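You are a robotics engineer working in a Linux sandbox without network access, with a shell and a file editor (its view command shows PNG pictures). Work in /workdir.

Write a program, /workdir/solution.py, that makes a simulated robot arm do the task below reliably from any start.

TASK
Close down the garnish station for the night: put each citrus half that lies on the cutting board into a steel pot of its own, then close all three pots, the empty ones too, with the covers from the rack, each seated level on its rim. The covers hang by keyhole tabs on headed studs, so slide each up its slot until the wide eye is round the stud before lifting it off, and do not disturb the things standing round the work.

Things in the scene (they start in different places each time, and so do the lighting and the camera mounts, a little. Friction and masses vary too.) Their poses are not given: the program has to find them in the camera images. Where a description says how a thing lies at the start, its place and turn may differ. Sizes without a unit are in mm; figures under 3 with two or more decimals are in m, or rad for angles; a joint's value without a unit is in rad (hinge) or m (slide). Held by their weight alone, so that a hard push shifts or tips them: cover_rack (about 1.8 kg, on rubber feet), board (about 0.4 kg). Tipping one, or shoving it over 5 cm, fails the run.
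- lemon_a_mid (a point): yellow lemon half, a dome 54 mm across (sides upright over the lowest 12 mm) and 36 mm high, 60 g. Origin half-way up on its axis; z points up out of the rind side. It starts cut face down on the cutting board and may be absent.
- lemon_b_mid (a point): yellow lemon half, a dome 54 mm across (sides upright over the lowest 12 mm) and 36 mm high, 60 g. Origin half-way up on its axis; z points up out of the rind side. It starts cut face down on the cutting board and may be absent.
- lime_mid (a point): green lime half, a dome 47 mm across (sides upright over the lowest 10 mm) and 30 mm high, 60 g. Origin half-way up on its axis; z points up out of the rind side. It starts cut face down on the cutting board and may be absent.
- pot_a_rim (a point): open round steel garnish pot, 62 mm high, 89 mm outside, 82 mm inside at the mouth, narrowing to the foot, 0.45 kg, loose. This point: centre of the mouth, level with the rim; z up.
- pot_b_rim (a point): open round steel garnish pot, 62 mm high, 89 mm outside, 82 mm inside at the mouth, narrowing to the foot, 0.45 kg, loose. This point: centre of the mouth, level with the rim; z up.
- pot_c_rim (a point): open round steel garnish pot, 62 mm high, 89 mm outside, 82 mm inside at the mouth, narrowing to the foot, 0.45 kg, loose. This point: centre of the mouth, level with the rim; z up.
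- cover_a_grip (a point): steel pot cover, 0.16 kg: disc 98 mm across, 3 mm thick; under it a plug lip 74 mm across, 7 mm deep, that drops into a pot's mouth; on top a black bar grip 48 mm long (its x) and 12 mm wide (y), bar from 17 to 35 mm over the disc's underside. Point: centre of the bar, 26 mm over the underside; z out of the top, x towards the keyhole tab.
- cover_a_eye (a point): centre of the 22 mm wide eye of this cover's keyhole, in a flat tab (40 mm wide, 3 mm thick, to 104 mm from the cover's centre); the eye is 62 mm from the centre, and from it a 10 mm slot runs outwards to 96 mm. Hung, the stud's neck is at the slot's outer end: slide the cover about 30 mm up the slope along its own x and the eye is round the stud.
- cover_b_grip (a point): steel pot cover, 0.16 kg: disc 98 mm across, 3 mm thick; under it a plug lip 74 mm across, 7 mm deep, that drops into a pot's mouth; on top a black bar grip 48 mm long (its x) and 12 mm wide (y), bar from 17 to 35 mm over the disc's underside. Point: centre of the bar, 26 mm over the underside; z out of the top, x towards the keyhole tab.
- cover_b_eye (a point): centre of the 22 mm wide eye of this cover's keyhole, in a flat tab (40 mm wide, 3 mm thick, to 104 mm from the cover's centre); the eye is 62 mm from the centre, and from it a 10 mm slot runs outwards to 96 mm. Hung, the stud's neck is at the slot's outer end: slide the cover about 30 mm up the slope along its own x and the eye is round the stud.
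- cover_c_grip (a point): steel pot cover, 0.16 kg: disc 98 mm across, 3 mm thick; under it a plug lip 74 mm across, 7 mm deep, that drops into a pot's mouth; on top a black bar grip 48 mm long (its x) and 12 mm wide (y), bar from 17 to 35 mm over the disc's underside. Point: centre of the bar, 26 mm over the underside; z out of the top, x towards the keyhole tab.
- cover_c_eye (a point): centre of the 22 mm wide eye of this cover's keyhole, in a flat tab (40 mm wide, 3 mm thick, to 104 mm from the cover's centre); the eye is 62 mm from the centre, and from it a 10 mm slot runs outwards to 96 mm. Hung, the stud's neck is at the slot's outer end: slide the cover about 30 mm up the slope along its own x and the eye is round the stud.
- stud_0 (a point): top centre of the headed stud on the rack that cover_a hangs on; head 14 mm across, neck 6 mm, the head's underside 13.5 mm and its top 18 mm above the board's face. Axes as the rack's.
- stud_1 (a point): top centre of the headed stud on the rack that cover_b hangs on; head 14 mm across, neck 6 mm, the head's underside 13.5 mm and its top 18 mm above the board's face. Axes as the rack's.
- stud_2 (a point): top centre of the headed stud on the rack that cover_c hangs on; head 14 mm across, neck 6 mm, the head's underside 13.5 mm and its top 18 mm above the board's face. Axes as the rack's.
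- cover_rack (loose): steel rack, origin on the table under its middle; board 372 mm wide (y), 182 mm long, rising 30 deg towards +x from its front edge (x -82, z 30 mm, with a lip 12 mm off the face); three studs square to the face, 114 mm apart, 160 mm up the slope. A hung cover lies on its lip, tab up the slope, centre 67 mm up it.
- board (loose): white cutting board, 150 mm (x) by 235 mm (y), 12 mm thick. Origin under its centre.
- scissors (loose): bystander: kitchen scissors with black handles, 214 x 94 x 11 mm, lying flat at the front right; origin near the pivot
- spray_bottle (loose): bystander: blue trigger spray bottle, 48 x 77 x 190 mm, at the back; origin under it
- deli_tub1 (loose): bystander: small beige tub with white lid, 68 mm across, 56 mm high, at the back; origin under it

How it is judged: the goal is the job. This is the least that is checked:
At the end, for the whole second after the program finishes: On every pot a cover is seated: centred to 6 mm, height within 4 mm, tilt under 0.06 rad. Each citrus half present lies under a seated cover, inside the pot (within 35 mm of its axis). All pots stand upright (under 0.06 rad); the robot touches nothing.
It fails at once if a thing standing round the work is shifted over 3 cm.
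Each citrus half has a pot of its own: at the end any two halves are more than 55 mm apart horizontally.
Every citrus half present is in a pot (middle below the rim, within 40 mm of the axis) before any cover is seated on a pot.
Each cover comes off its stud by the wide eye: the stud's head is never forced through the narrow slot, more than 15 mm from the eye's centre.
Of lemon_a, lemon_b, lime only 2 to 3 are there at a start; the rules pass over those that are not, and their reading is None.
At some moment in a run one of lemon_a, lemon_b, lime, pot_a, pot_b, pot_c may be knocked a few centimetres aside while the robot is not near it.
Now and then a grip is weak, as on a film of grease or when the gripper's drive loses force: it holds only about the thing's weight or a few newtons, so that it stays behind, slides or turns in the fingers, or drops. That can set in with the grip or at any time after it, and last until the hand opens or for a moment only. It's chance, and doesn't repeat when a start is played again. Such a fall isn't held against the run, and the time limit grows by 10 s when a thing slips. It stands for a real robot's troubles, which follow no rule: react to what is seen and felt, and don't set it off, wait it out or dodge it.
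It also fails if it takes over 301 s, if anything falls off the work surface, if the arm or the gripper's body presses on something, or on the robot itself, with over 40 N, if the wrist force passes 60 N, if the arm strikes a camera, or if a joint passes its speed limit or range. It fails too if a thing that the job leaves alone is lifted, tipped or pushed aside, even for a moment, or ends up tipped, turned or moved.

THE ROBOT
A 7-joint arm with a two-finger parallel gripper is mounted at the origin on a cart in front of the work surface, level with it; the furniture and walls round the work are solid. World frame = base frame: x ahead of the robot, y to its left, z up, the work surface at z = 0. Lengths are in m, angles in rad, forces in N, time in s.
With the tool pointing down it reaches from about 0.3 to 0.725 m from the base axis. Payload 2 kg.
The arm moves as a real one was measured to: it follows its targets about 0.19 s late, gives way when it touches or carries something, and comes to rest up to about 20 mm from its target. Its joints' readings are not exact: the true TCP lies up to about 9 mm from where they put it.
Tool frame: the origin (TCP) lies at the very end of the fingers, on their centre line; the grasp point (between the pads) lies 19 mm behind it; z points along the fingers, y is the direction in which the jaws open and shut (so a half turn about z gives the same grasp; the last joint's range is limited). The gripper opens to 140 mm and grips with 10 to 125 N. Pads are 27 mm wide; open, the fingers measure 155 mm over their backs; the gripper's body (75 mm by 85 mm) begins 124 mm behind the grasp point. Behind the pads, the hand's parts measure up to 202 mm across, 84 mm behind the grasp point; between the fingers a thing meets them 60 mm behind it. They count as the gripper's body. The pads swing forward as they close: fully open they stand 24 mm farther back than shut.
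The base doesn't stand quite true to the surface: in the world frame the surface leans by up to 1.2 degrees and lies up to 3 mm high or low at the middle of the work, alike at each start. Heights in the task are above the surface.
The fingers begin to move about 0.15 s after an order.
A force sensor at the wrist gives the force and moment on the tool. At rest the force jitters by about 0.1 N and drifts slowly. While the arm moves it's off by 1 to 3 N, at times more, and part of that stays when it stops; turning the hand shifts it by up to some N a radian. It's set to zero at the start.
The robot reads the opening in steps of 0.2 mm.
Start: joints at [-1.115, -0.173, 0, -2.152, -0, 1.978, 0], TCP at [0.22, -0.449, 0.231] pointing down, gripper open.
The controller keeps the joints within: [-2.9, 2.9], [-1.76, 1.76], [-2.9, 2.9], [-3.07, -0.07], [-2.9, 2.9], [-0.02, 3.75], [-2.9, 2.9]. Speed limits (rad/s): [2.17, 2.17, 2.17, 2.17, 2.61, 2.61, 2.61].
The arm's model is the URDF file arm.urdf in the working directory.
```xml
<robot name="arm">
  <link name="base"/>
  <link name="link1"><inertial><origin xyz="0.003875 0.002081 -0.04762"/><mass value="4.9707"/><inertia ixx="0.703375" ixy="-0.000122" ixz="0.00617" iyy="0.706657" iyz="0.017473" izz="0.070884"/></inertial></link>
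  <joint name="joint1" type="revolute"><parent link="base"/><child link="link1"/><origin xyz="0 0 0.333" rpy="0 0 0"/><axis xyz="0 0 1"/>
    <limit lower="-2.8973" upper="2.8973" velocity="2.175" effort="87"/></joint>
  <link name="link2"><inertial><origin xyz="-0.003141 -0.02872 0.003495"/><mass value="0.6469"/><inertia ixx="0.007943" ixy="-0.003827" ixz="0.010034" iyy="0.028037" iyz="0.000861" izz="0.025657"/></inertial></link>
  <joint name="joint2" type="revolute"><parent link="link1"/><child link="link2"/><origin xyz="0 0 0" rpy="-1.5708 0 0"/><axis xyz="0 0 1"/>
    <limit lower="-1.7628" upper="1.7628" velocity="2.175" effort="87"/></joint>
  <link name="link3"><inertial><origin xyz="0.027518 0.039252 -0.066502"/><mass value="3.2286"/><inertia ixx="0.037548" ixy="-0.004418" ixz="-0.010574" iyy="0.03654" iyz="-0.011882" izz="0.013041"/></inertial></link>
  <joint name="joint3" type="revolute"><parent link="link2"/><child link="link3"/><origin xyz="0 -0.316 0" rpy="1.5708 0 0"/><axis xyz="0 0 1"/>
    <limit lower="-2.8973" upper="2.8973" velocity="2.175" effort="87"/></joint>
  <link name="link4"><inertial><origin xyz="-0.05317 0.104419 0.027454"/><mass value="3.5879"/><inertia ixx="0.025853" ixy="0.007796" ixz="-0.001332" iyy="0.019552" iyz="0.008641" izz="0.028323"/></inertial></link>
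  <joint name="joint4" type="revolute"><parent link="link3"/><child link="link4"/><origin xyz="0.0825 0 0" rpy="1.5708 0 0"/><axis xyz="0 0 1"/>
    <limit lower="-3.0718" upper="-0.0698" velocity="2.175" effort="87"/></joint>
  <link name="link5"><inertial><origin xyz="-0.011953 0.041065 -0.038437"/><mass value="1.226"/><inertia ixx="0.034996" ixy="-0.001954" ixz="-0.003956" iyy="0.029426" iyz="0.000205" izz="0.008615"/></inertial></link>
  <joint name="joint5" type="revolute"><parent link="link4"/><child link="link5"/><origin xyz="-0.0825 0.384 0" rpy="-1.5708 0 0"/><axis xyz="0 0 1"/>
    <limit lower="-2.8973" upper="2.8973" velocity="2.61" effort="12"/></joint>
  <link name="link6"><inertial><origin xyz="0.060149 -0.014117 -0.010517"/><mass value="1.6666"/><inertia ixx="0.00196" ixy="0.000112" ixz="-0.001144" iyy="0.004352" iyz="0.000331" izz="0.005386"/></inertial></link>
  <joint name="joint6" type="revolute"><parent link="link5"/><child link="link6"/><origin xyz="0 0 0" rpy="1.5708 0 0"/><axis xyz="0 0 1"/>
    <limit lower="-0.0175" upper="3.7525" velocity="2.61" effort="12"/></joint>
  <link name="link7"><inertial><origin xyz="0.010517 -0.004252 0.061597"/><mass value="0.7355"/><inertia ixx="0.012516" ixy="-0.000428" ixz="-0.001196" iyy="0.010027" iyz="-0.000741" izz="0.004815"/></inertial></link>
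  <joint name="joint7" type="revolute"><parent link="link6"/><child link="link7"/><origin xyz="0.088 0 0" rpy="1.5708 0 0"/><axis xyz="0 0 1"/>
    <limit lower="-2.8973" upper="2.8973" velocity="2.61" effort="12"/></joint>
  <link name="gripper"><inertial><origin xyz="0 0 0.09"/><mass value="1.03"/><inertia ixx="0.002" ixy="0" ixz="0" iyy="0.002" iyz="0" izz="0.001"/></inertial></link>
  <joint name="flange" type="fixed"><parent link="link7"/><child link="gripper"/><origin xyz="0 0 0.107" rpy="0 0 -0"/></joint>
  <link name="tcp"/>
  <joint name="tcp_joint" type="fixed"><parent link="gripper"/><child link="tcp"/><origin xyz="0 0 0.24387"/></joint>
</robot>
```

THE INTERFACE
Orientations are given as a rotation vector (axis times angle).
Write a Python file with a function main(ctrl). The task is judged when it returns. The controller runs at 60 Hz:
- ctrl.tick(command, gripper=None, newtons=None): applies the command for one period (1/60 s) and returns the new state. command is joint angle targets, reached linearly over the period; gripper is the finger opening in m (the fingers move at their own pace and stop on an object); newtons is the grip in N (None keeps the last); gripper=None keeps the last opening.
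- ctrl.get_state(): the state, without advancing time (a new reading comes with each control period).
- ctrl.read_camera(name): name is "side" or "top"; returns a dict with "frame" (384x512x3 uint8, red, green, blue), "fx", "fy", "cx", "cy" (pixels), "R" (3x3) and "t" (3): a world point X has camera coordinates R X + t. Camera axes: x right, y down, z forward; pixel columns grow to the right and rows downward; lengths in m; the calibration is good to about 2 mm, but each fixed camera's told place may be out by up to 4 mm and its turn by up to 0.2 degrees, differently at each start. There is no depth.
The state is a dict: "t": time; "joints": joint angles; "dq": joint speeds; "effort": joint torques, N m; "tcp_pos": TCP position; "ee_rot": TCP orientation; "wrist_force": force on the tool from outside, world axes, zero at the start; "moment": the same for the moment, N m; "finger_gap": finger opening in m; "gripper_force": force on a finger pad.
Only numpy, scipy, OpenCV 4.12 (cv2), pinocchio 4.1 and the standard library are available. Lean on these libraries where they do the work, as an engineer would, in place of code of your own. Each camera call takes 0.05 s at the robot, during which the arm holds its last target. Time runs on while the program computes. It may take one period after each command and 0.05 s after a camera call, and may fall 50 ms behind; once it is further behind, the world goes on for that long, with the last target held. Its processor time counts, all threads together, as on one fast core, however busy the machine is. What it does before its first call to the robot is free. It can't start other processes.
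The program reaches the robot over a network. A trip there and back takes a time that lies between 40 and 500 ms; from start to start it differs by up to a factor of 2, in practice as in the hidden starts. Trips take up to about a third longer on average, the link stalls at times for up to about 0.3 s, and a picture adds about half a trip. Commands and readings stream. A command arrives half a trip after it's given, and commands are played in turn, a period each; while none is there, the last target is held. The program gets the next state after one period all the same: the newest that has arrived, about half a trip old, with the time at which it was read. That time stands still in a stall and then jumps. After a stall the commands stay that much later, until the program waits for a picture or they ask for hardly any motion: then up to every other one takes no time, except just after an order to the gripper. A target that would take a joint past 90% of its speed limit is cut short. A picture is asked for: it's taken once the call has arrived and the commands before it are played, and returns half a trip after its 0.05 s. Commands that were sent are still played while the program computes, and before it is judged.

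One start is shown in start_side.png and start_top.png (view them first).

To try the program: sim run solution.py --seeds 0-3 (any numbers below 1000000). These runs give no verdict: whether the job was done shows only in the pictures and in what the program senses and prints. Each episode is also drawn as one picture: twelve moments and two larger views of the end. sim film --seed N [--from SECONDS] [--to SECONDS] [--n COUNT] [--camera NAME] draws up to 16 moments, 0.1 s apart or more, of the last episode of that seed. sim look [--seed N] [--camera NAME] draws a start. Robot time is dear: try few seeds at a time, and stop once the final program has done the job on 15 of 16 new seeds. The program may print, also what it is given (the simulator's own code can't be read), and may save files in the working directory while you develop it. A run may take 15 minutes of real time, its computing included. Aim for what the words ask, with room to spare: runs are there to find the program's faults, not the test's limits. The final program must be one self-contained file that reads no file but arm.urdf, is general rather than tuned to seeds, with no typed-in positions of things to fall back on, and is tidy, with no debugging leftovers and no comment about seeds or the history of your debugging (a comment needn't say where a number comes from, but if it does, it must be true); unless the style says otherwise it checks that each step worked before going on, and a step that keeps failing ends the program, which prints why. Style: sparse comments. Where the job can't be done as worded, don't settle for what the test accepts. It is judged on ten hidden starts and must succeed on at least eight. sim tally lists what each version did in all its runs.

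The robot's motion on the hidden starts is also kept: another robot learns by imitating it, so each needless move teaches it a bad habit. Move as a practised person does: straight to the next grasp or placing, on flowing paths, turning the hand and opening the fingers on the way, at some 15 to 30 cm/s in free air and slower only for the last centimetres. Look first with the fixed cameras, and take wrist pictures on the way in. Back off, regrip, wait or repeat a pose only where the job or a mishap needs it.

View /workdir/start_side.png

View /workdir/start_top.png

```bash
cd /workdir; ls -la; sim --help; sim run --help; sim look --help; sim film --help; nproc; python3 -V; python3 -c "import matplotlib"
```

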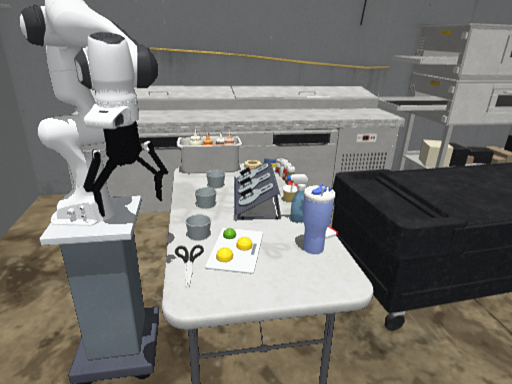

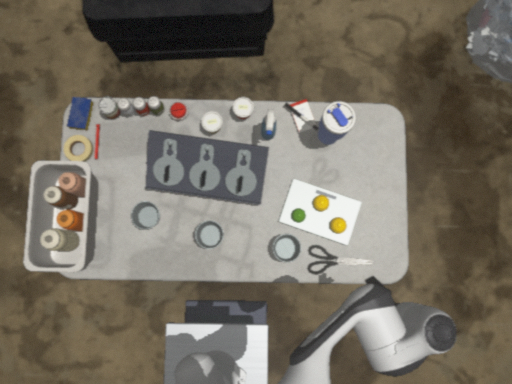

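```text
total 600
drwxr-xr-x  3 agent agent   4096 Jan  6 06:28 .
drwxr-xr-x 23 root  root    4096 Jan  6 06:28 ..
-rw-r--r--  1 agent agent   3564 Jan  1  1970 arm.urdf
drwxr-xr-x  2 agent agent   4096 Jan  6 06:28 pics
-rw-r--r--  1 agent agent 291636 Jan  1  1970 start_side.png
-rw-r--r--  1 agent agent 301963 Jan  1  1970 start_top.png
usage: sim [-h] {run,look,film,tally} ...

positional arguments:
  {run,look,film,tally}

options:
  -h, --help            show this help message and exit
usage: sim run [-h] [--seeds SEEDS] [--film] program

positional arguments:
  program

options:
  -h, --help     show this help message and exit
  --seeds SEEDS
  --film
usage: sim look [-h] [--seed SEED] [--camera CAMERA]

options:
  -h, --help       show this help message and exit
  --seed SEED
  --camera CAMERA
usage: sim film [-h] [--seed SEED] [--from START] [--to STOP] [--n N]
                [--camera CAMERA]

options:
  -h, --help       show this help message and exit
  --seed SEED
  --from START
  --to STOP
  --n N
  --camera CAMERA
4
Python 3.13.15
Traceback (most recent call last):
  File "<string>", line 1, in <module>
    import matplotlib
ModuleNotFoundError: No module named 'matplotlib'
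```

```bash
cd /workdir; cat arm.urdf | tail -8; ls pics; for s in 0 1 2 3; do sim look --seed $s; done; ls pics; sim tally
python3 -c "
import cv2
a=cv2.imread('start_top.png');print(a.shape)
cv2.imwrite('/tmp/t.png',cv2.resize(a[90:290,110:390],None,fx=5,fy=5,interpolation=cv2.INTER_CUBIC))
a=cv2.imread('start_side.png')
cv2.imwrite('/tmp/s.png',cv2.resize(a[140:300,160:350],None,fx=7,fy=7,interpolation=cv2.INTER_CUBIC))
"
```

View /tmp/t.png

View /tmp/s.png

```text
  <link name="link7"><inertial><origin xyz="0.010517 -0.004252 0.061597"/><mass value="0.7355"/><inertia ixx="0.012516" ixy="-0.000428" ixz="-0.001196" iyy="0.010027" iyz="-0.000741" izz="0.004815"/></inertial></link>
  <joint name="joint7" type="revolute"><parent link="link6"/><child link="link7"/><origin xyz="0.088 0 0" rpy="1.5708 0 0"/><axis xyz="0 0 1"/>
    <limit lower="-2.8973" upper="2.8973" velocity="2.61" effort="12"/></joint>
  <link name="gripper"><inertial><origin xyz="0 0 0.09"/><mass value="1.03"/><inertia ixx="0.002" ixy="0" ixz="0" iyy="0.002" iyz="0" izz="0.001"/></inertial></link>
  <joint name="flange" type="fixed"><parent link="link7"/><child link="gripper"/><origin xyz="0 0 0.107" rpy="0 0 -0"/></joint>
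  <link name="tcp"/>
  <joint name="tcp_joint" type="fixed"><parent link="gripper"/><child link="tcp"/><origin xyz="0 0 0.24387"/></joint>
</robot>picture: /workdir/pics/look_1.png
picture: /workdir/pics/look_2.png
picture: /workdir/pics/look_3.png
picture: /workdir/pics/look_4.png
look_1.png
look_2.png
look_3.png
look_4.png
no runs yet
(384, 512, 3)
```

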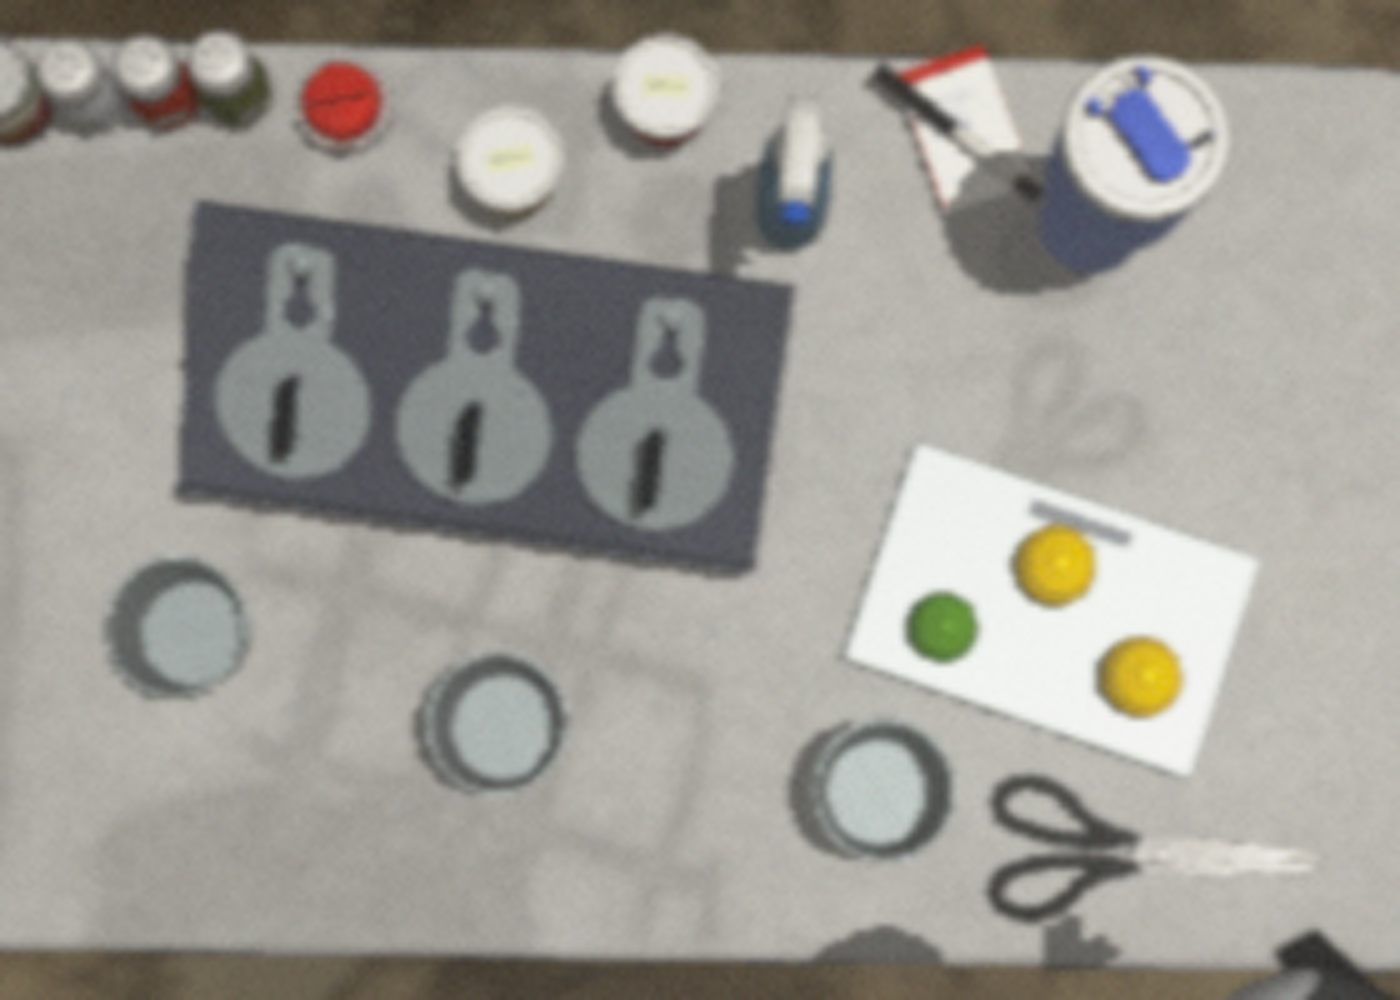

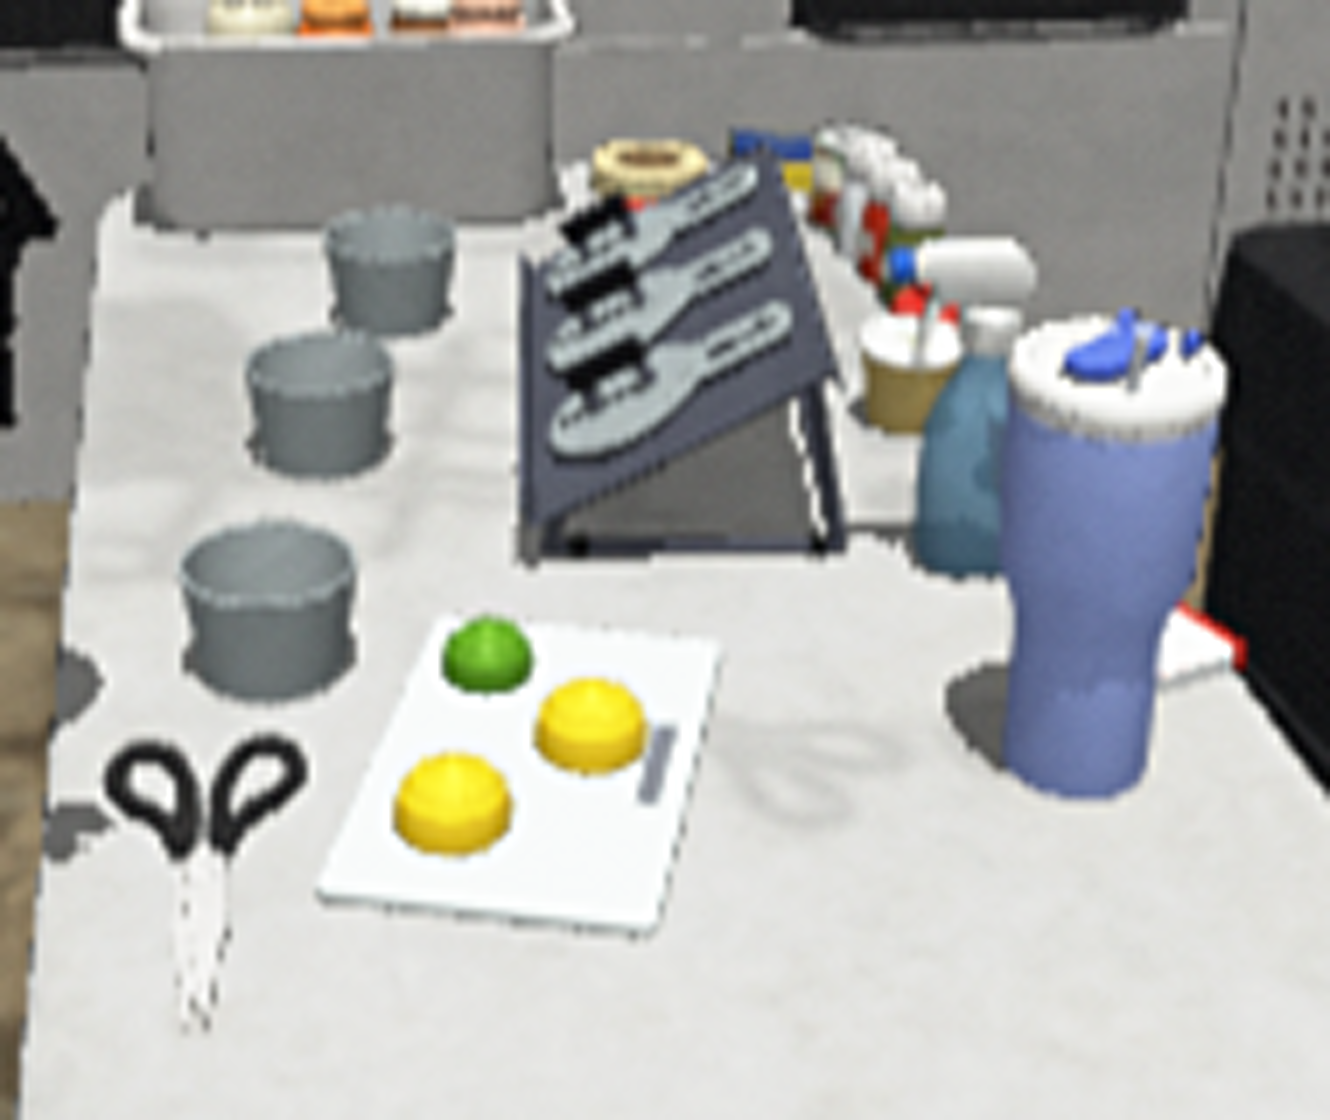

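```bash
cd /workdir; python3 -c "
import cv2,numpy as np
ims=[cv2.imread(f'pics/look_{i}.png') for i in (1,2,3,4)]
print([i.shape for i in ims])
cv2.imwrite('/tmp/a.png',np.vstack(ims))
"
```

View /tmp/a.png

```text
[(384, 512, 3), (384, 512, 3), (384, 512, 3), (384, 512, 3)]
```

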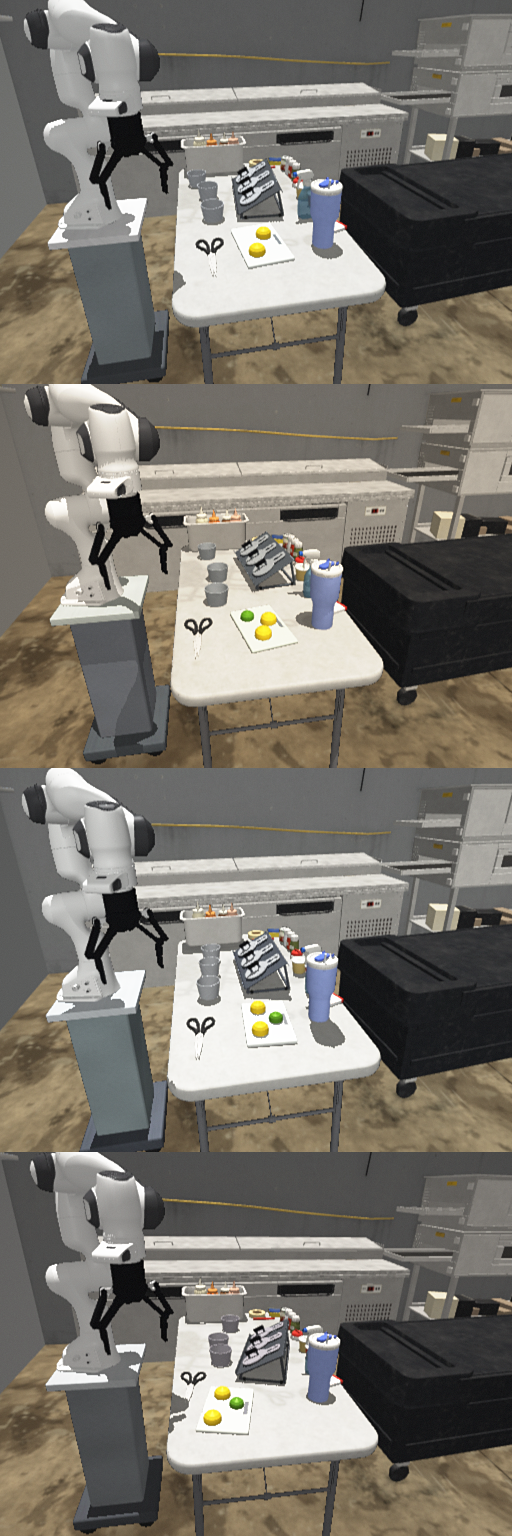

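```bash
mkdir -p /workdir/dev/data; cd /workdir; cat > dev/cap.py <<'E'
import pickle,time,os,numpy as np
def main(ctrl):
    s=ctrl.get_state()
    out={'s':s,'pics':[]}
    for k in range(2):
        for n in ('top','side'):
            c=ctrl.read_camera(n); out['pics'].append((n,c))
    s2=ctrl.get_state()
    print(s['t'],s2['t'],np.round(s['joints'],4),s['tcp_pos'],s['ee_rot'],s['finger_gap'])
    for n,c in out['pics'][:2]:
        R=np.array(c['R']);print(n,c['fx'],c['fy'],c['cx'],c['cy'],np.round(-R.T@np.array(c['t']),3),np.round(R[2],3))
    pickle.dump(out,open('/workdir/dev/data/cap_%d.pkl'%time.time_ns(),'wb'))
E
time sim run dev/cap.py --seeds 0-7; ls dev/data pics
```

```text
seed 0: ran (1.91 s)
  peaks (forces smoothed over 0.04 s; joint_speed as a share of its limit): {'wrist_N': 0.09, 'joint_speed': 0.0}
  printed:
    0.0 0.575 [-1.115  -0.1663  0.     -2.1542 -0.      1.9779  0.    ] [ 0.2192448  -0.44721877  0.22645576] [-2.66143164  1.65930991  0.01319082] 0.14007
    top 505.6881798256007 505.6881798256007 255.01829862123984 185.45336083707843 [ 0.345 -0.095  1.634] [ 0.16   0.008 -0.987]
    side 349.44090713186927 349.44090713186927 253.45129196112396 190.97049533980604 [ 0.377 -1.297  0.608] [ 0.154  0.909 -0.388]
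seed 1: ran (1.97 s)
  peaks (forces smoothed over 0.04 s; joint_speed as a share of its limit): {'wrist_N': 0.09, 'joint_speed': 0.0}
  printed:
    0.0 0.6333 [-1.115  -0.1663  0.     -2.1542  0.      1.978  -0.    ] [ 0.21924505 -0.44721973  0.22645407] [-2.66143456  1.65930508  0.01318746] 0.14007
    top 505.6881798256007 505.6881798256007 255.01829862123984 185.45336083707843 [ 0.347 -0.106  1.631] [ 0.14   0.003 -0.99 ]
    side 349.44090713186927 349.44090713186927 253.45129196112396 190.97049533980604 [ 0.395 -1.292  0.631] [ 0.14   0.898 -0.418]
seed 2: ran (1.94 s)
  peaks (forces smoothed over 0.04 s; joint_speed as a share of its limit): {'wrist_N': 0.09, 'joint_speed': 0.0}
  printed:
    0.0 0.6083 [-1.115  -0.1663  0.     -2.1542 -0.      1.978   0.    ] [ 0.2192472  -0.44722047  0.22645522] [-2.66144184  1.6593018   0.01318434] 0.14007
    top 505.6881798256007 505.6881798256007 255.01829862123984 185.45336083707843 [ 0.331 -0.113  1.657] [ 0.156  0.011 -0.988]
    side 349.44090713186927 349.44090713186927 253.45129196112396 190.97049533980604 [ 0.399 -1.299  0.626] [ 0.146  0.911 -0.385]
seed 3: ran (2.26 s)
  peaks (forces smoothed over 0.04 s; joint_speed as a share of its limit): {'wrist_N': 0.09, 'joint_speed': 0.0}
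  printed:
    0.0 0.9 [-1.115  -0.1663  0.     -2.1542  0.      1.978   0.    ] [ 0.21924612 -0.44721967  0.22645503] [-2.66142977  1.65930877  0.01318356] 0.14007
    top 505.6881798256007 505.6881798256007 255.01829862123984 185.45336083707843 [ 0.347 -0.114  1.653] [ 0.146  0.012 -0.989]
    side 349.44090713186927 349.44090713186927 253.45129196112396 190.97049533980604 [ 0.377 -1.302  0.622] [ 0.159  0.902 -0.401]
seed 4: ran (2.14 s)
  peaks (forces smoothed over 0.04 s; joint_speed as a share of its limit): {'wrist_N': 0.09, 'joint_speed': 0.0}
  printed:
    0.0 0.7917 [-1.115  -0.1663  0.     -2.1542  0.      1.978  -0.    ] [ 0.21924631 -0.44722038  0.2264557 ] [-2.66143877  1.65930013  0.01318413] 0.14007
    top 505.6881798256007 505.6881798256007 255.01829862123984 185.45336083707843 [ 0.349 -0.108  1.628] [ 0.162  0.001 -0.987]
    side 349.44090713186927 349.44090713186927 253.45129196112396 190.97049533980604 [ 0.384 -1.29   0.631] [ 0.16   0.903 -0.399]
seed 5: ran (2.2 s)
  peaks (forces smoothed over 0.04 s; joint_speed as a share of its limit): {'wrist_N': 0.09, 'joint_speed': 0.0}
  printed:
    0.0 0.8417 [-1.115  -0.1663  0.     -2.1542  0.      1.9779 -0.    ] [ 0.21924498 -0.44721745  0.22645409] [-2.661436    1.65929756  0.01319179] 0.14007
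    top 505.6881798256007 505.6881798256007 255.01829862123984 185.45336083707843 [ 0.323 -0.108  1.658] [ 0.166  0.006 -0.986]
    side 349.44090713186927 349.44090713186927 253.45129196112396 190.97049533980604 [ 0.407 -1.302  0.616] [ 0.127  0.913 -0.389]
seed 6: ran (2.23 s)
  peaks (forces smoothed over 0.04 s; joint_speed as a share of its limit): {'wrist_N': 0.09, 'joint_speed': 0.0}
  printed:
    0.0 0.8667 [-1.115  -0.1663  0.     -2.1542 -0.      1.978  -0.    ] [ 0.21924359 -0.4472218   0.22645603] [-2.66143781  1.65931022  0.01318312] 0.14007
    top 505.6881798256007 505.6881798256007 255.01829862123984 185.45336083707843 [ 0.331 -0.127  1.657] [ 0.153  0.014 -0.988]
    side 349.44090713186927 349.44090713186927 253.45129196112396 190.97049533980604 [ 0.381 -1.304  0.63 ] [ 0.151  0.904 -0.399]
seed 7: ran (2.15 s)
  peaks (forces smoothed over 0.04 s; joint_speed as a share of its limit): {'wrist_N': 0.09, 'joint_speed': 0.0}
  printed:
    0.0 0.8 [-1.115  -0.1663  0.     -2.1542  0.      1.978  -0.    ] [ 0.21924316 -0.44721788  0.2264524 ] [-2.66142888  1.65930665  0.01319575] 0.14007
    top 505.6881798256007 505.6881798256007 255.01829862123984 185.45336083707843 [ 0.349 -0.096  1.627] [ 0.145 -0.014 -0.989]
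    side 349.44090713186927 349.44090713186927 253.45129196112396 190.97049533980604 [ 0.379 -1.317  0.601] [ 0.149  0.915 -0.376]
8 run
dev/data:
cap_1799217009638511538.pkl
cap_1799217009767189420.pkl
cap_1799217009803438238.pkl
cap_1799217009926753310.pkl
cap_1799217017019080418.pkl
cap_1799217017062902205.pkl
cap_1799217017087663664.pkl
cap_1799217018045309556.pkl

pics:
look_1.png
look_2.png
look_3.png
look_4.png

real	0m13.677s
user	0m0.024s
sys	0m0.007s
```

```bash
cd /workdir; cat > dev/mont.py <<'E'
import pickle,glob,cv2,numpy as np
fs=sorted(glob.glob('dev/data/cap_*.pkl'))
T=[];S=[]
for f in fs:
    d=pickle.load(open(f,'rb'))
    T.append(cv2.resize(d['pics'][0][1]['frame'][100:300,90:390,::-1],None,fx=2.5,fy=2.5,interpolation=cv2.INTER_CUBIC))
    S.append(cv2.resize(d['pics'][1][1]['frame'][130:300,70:350,::-1],None,fx=2.7,fy=2.7,interpolation=cv2.INTER_CUBIC))
    a=d['pics'][0][1]['frame'].astype(float)-d['pics'][2][1]['frame'];b=d['pics'][1][1]['frame'].astype(float)-d['pics'][3][1]['frame']
    print(a.std(),b.std(),a.mean(),b.mean(),np.abs(d['pics'][0][1]['R']-d['pics'][2][1]['R']).max())
cv2.imwrite('/tmp/t.png',np.vstack([np.hstack(T[i:i+2]) for i in range(0,8,2)]))
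cv2.imwrite('/tmp/s.png',np.vstack([np.hstack(S[i:i+2]) for i in range(0,8,2)]))
E
python3 dev/mont.py
```

View /tmp/t.png

View /tmp/s.png

```text
2.7479875203516366 1.567185611305119 -0.0014021131727430555 0.0009494357638888889 0.0
2.839622081066785 1.5920681641966254 0.005137125651041667 -0.000701904296875 0.0
2.6987678838452953 1.594610885589714 -0.007071601019965278 -0.0002695719401041667 0.0
2.7420009933461382 1.6150378694033531 0.011811998155381944 -0.0005052354600694445 0.0
2.88932753276182 1.6719768841337075 0.011371188693576388 -0.00030687120225694444 0.0
2.8270451783984543 1.6166496480043795 0.011110093858506944 -0.001232571072048611 0.0
2.9893103782236388 1.6238339347277617 -0.011903550889756944 -0.00421142578125 0.0
3.0127886126787025 1.6378531782088566 -0.0007714165581597222 0.003173828125 0.0
```

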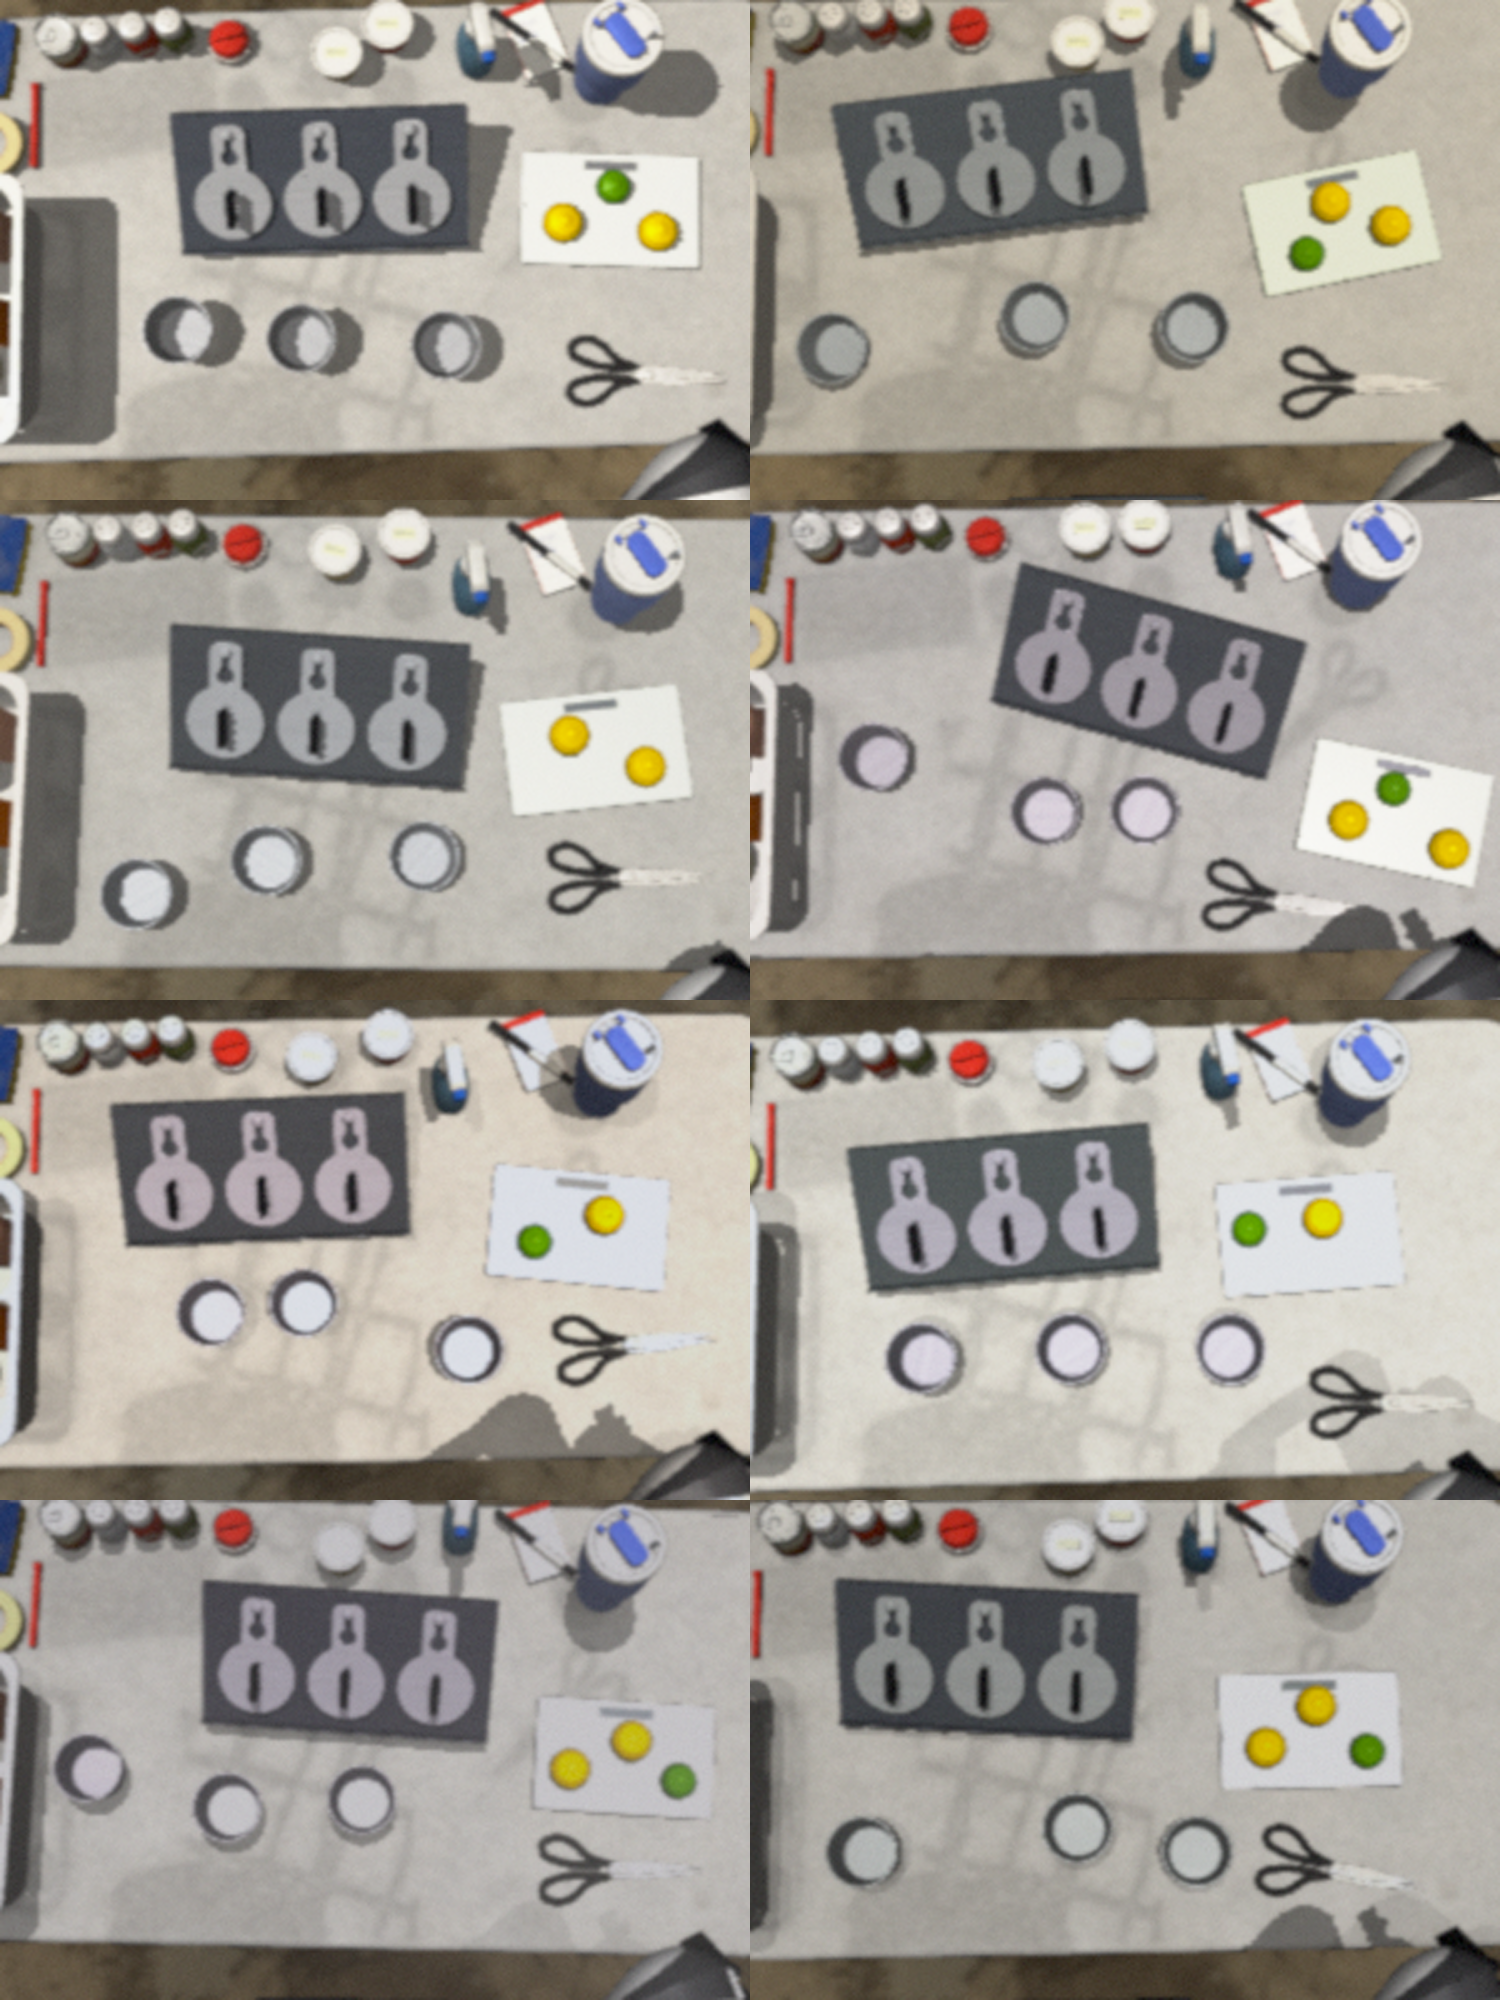

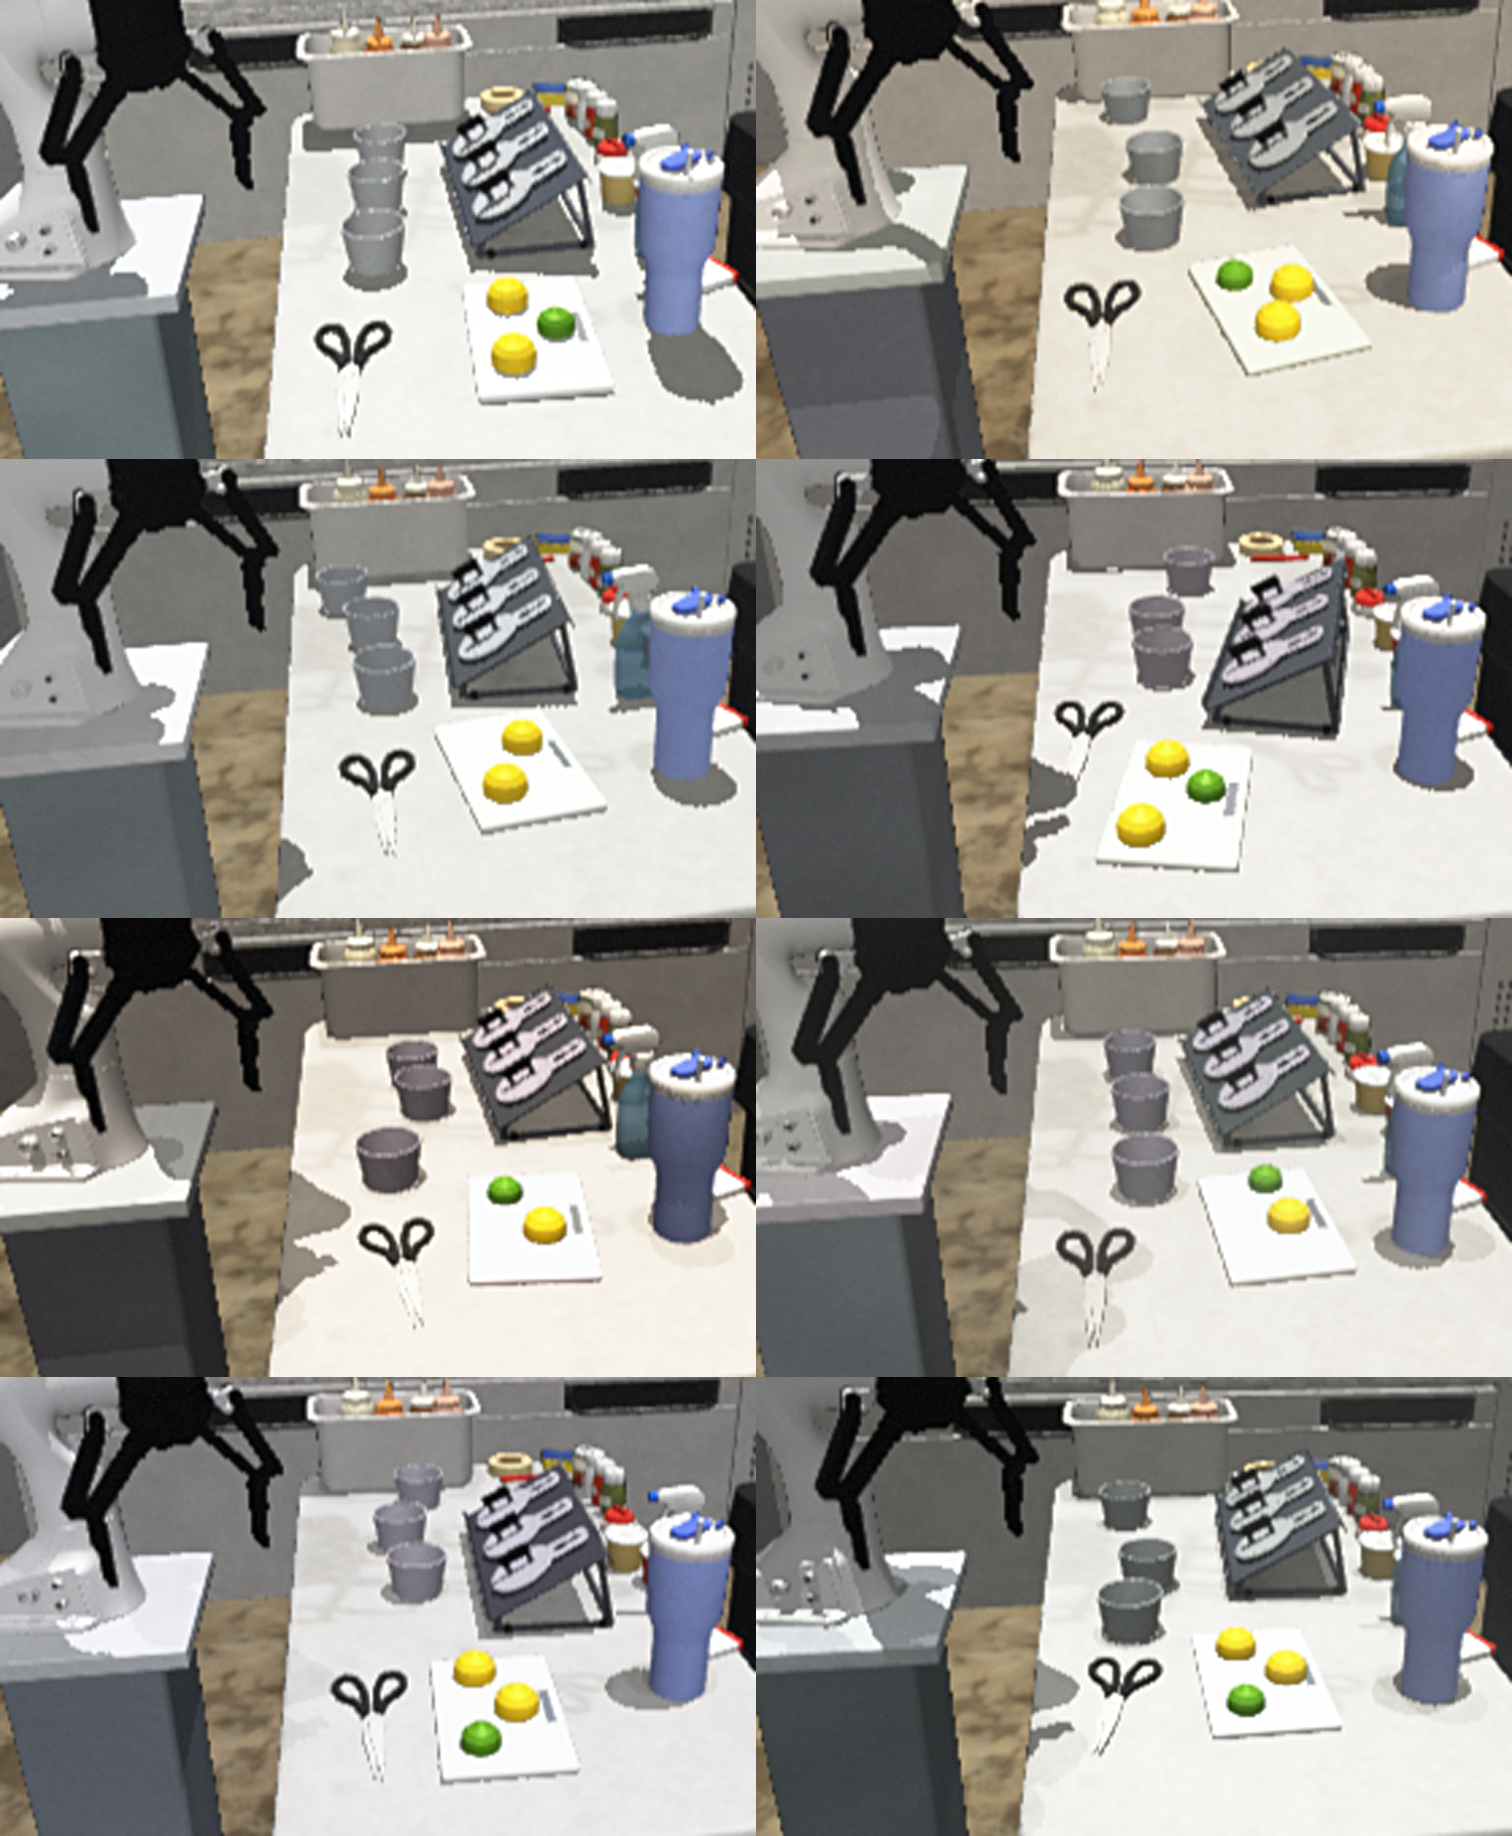

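```bash
cd /workdir; cat > dev/exp1.py <<'E'
import pickle,time,os,numpy as np,pinocchio as pin
from scipy.spatial.transform import Rotation as Rot
M=pin.buildModelFromUrdf('/workdir/arm.urdf');D=M.createData();F=M.getFrameId('tcp')
def fk(q):
    pin.framesForwardKinematics(M,D,q);T=D.oMf[F];return T.translation.copy(),T.rotation.copy()
def ik(p,R,q):
    q=q.copy()
    for i in range(4):
        p0,R0=fk(q);J=pin.computeFrameJacobian(M,D,q,F,pin.LOCAL_WORLD_ALIGNED)
        e=np.r_[p-p0,pin.log3(R@R0.T),-q[2]];J=np.vstack([J,np.eye(7)[2]])
        q+=np.linalg.solve(J,e)
    return q
def tool(yaw,pitch=0):
    return Rot.from_euler('ZY',[yaw,-pitch]).as_matrix()@np.diag([1.,-1,-1])
def main(ctrl):
    log=[];pics=[]
    q=np.array([-1.115,-0.173,0,-2.152,0,1.978,0.])
    def tick(q,g=None):
        s=ctrl.tick(q,gripper=g,newtons=30);log.append((q.copy(),g,s))
    def move(p,R,g,v=0.2,hold=1.2,pic=True):
        nonlocal q
        p0,R0=fk(q);p=np.array(p);w=pin.log3(R@R0.T)
        T=max(np.linalg.norm(p-p0)/v*1.5,np.linalg.norm(w)*1.2,0.6);n=int(T*60)
        for i in range(1,n+1):
            s=i/n;s=s*s*(3-2*s);q=ik(p0+s*(p-p0),pin.exp3(s*w)@R0,q);tick(q,g)
        for i in range(int(hold*60)):tick(q,g)
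        if pic:
            pics.append((len(log),log[-1][2],ctrl.read_camera('top'),ctrl.read_camera('side')))
            print(np.round((log[-1][2]['tcp_pos']-p)*1e3,1),np.round(log[-1][2]['joints']-q,4),log[-1][2]['finger_gap'],np.round(log[-1][2]['wrist_force'],1))
    pics.append((0,ctrl.get_state(),ctrl.read_camera('top'),ctrl.read_camera('side')))
    move([.45,-.40,.12],tool(-1.57),.14)
    move([.45,-.40,.12],tool(-1.57),.09)
    move([.45,-.40,.12],tool(-1.57),.05)
    move([.45,-.40,.12],tool(-1.57),.012)
    move([.47,-.40,.12],tool(-.8),.09)
    move([.50,-.40,.12],tool(0),.09)
    move([.55,-.30,.10],tool(0),.14)
    move([.55,-.30,.09],tool(-1.57),.08,v=.03)
    move([.40,-.12,.12],tool(-1.57),.054)
    move([.40,-.12,.10],tool(0),.054)
    move([.40,.2,.12],tool(0),.08)
    move([.40,.2,.10],tool(1.57),.054)
    move([.54,.15,.17],tool(0,.52),.08)
    move([.54,-.05,.17],tool(0,.52),.14)
    move([.54,-.05,.19],tool(0,.52),.05,v=.03)
    move([.56,-.05,.19],tool(0,.52),.012,v=.03)
    move([.40,0,.10],tool(0),.012)
    pickle.dump(dict(log=log,pics=pics),open('/workdir/dev/data/exp1_%d.pkl'%time.time_ns(),'wb'))
E
time sim run dev/exp1.py --seeds 0
```

```text
seed 0: ran (50.45 s)
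  peaks (forces smoothed over 0.04 s; joint_speed as a share of its limit): {'wrist_N': 1.34, 'joint_speed': 0.62}
  printed:
    [-7.8  6.6 -5.9] [-0.0056 -0.0039  0.0049 -0.017   0.     -0.0069 -0.0142] 0.14007 [ 0.3 -0.3 -0.2]
    [-7.8  6.5 -5.8] [-0.0056 -0.0039  0.0049 -0.0169  0.     -0.0069 -0.0142] 0.089929 [ 0.5 -0.1 -0. ]
    [-7.7  6.5 -5.8] [-0.0056 -0.0039  0.0049 -0.0169  0.     -0.0069 -0.0142] 0.049938 [ 0.5 -0.  -0. ]
    [-7.7  6.5 -5.8] [-0.0056 -0.0039  0.0049 -0.0169  0.     -0.0069 -0.0142] 0.011977 [ 0.4 -0.1 -0.1]
    [-5.2  4.1 -6.3] [-0.0055 -0.0057  0.0049 -0.0241  0.      0.0118  0.0151] 0.089929 [-0.6  0.2 -0.1]
    [-3.2  2.6 -6.7] [-0.0051 -0.0064  0.0049 -0.0283  0.      0.0237  0.0153] 0.089929 [-1.4 -0.   0.1]
    [-2.9  4.2 -4.6] [-0.0003  0.0137  0.0037  0.013   0.     -0.0226 -0.0114] 0.14007 [-1.4 -0.4  0.1]
    [-3.9  4.7 -3.3] [-0.0003  0.0089  0.0037  0.0097  0.     -0.0241 -0.0117] 0.079982 [ 0.7 -0.1  0.2]
    [-4.1 -1.3 -6.5] [-0.0088  0.0308  0.0037  0.0187  0.     -0.0199 -0.0169] 0.053998 [ 0.5 -0.  -0. ]
    [-6.3  0.1 -2.1] [-0.0071  0.0076  0.0037  0.0072  0.     -0.0237  0.0136] 0.053998 [-1.3 -0.5  0.1]
    [-2.5 -4.3 -6.8] [-0.01   -0.0024  0.0044 -0.0229  0.      0.0223 -0.0171] 0.079982 [-1.3 -0.3  0. ]
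    [-6.  -5.3 -3.1] [-0.0085  0.0028  0.0044 -0.0006  0.     -0.0191  0.0132] 0.053998 [-1.2 -2.2  0.1]
    [-10.3  -1.5 -12. ] [ 0.0084  0.005  -0.0004 -0.0087  0.0253 -0.0205 -0.0231] 0.079982 [-1.2 -0.5 -0.3]
    [ -3.9   1.5 -12.1] [ 0.0008  0.0245 -0.0011  0.0091 -0.0256 -0.0168  0.0294] 0.14007 [-1.1  0.  -0.5]
    [ -1.8   2.9 -13. ] [ 0.0082  0.0247 -0.0011 -0.0087  0.004   0.022   0.0042] 0.049938 [-0.9 -0.6 -0.3]
    [-6.5  1.7 -8.8] [ 0.0039 -0.0007 -0.0011 -0.0209  0.0077  0.0121 -0.0028] 0.011977 [-1.2 -0.5 -0.6]
    [-1.9  0.3 -5.7] [-0.0089  0.0051  0.0008 -0.0125  0.0193  0.0178 -0.0269] 0.011977 [-1.2 -0.3  0.1]
seed 0 drawn, picture: /workdir/pics/film_9_0.png
1 run

real	0m54.534s
user	0m0.015s
sys	0m0.011s
```

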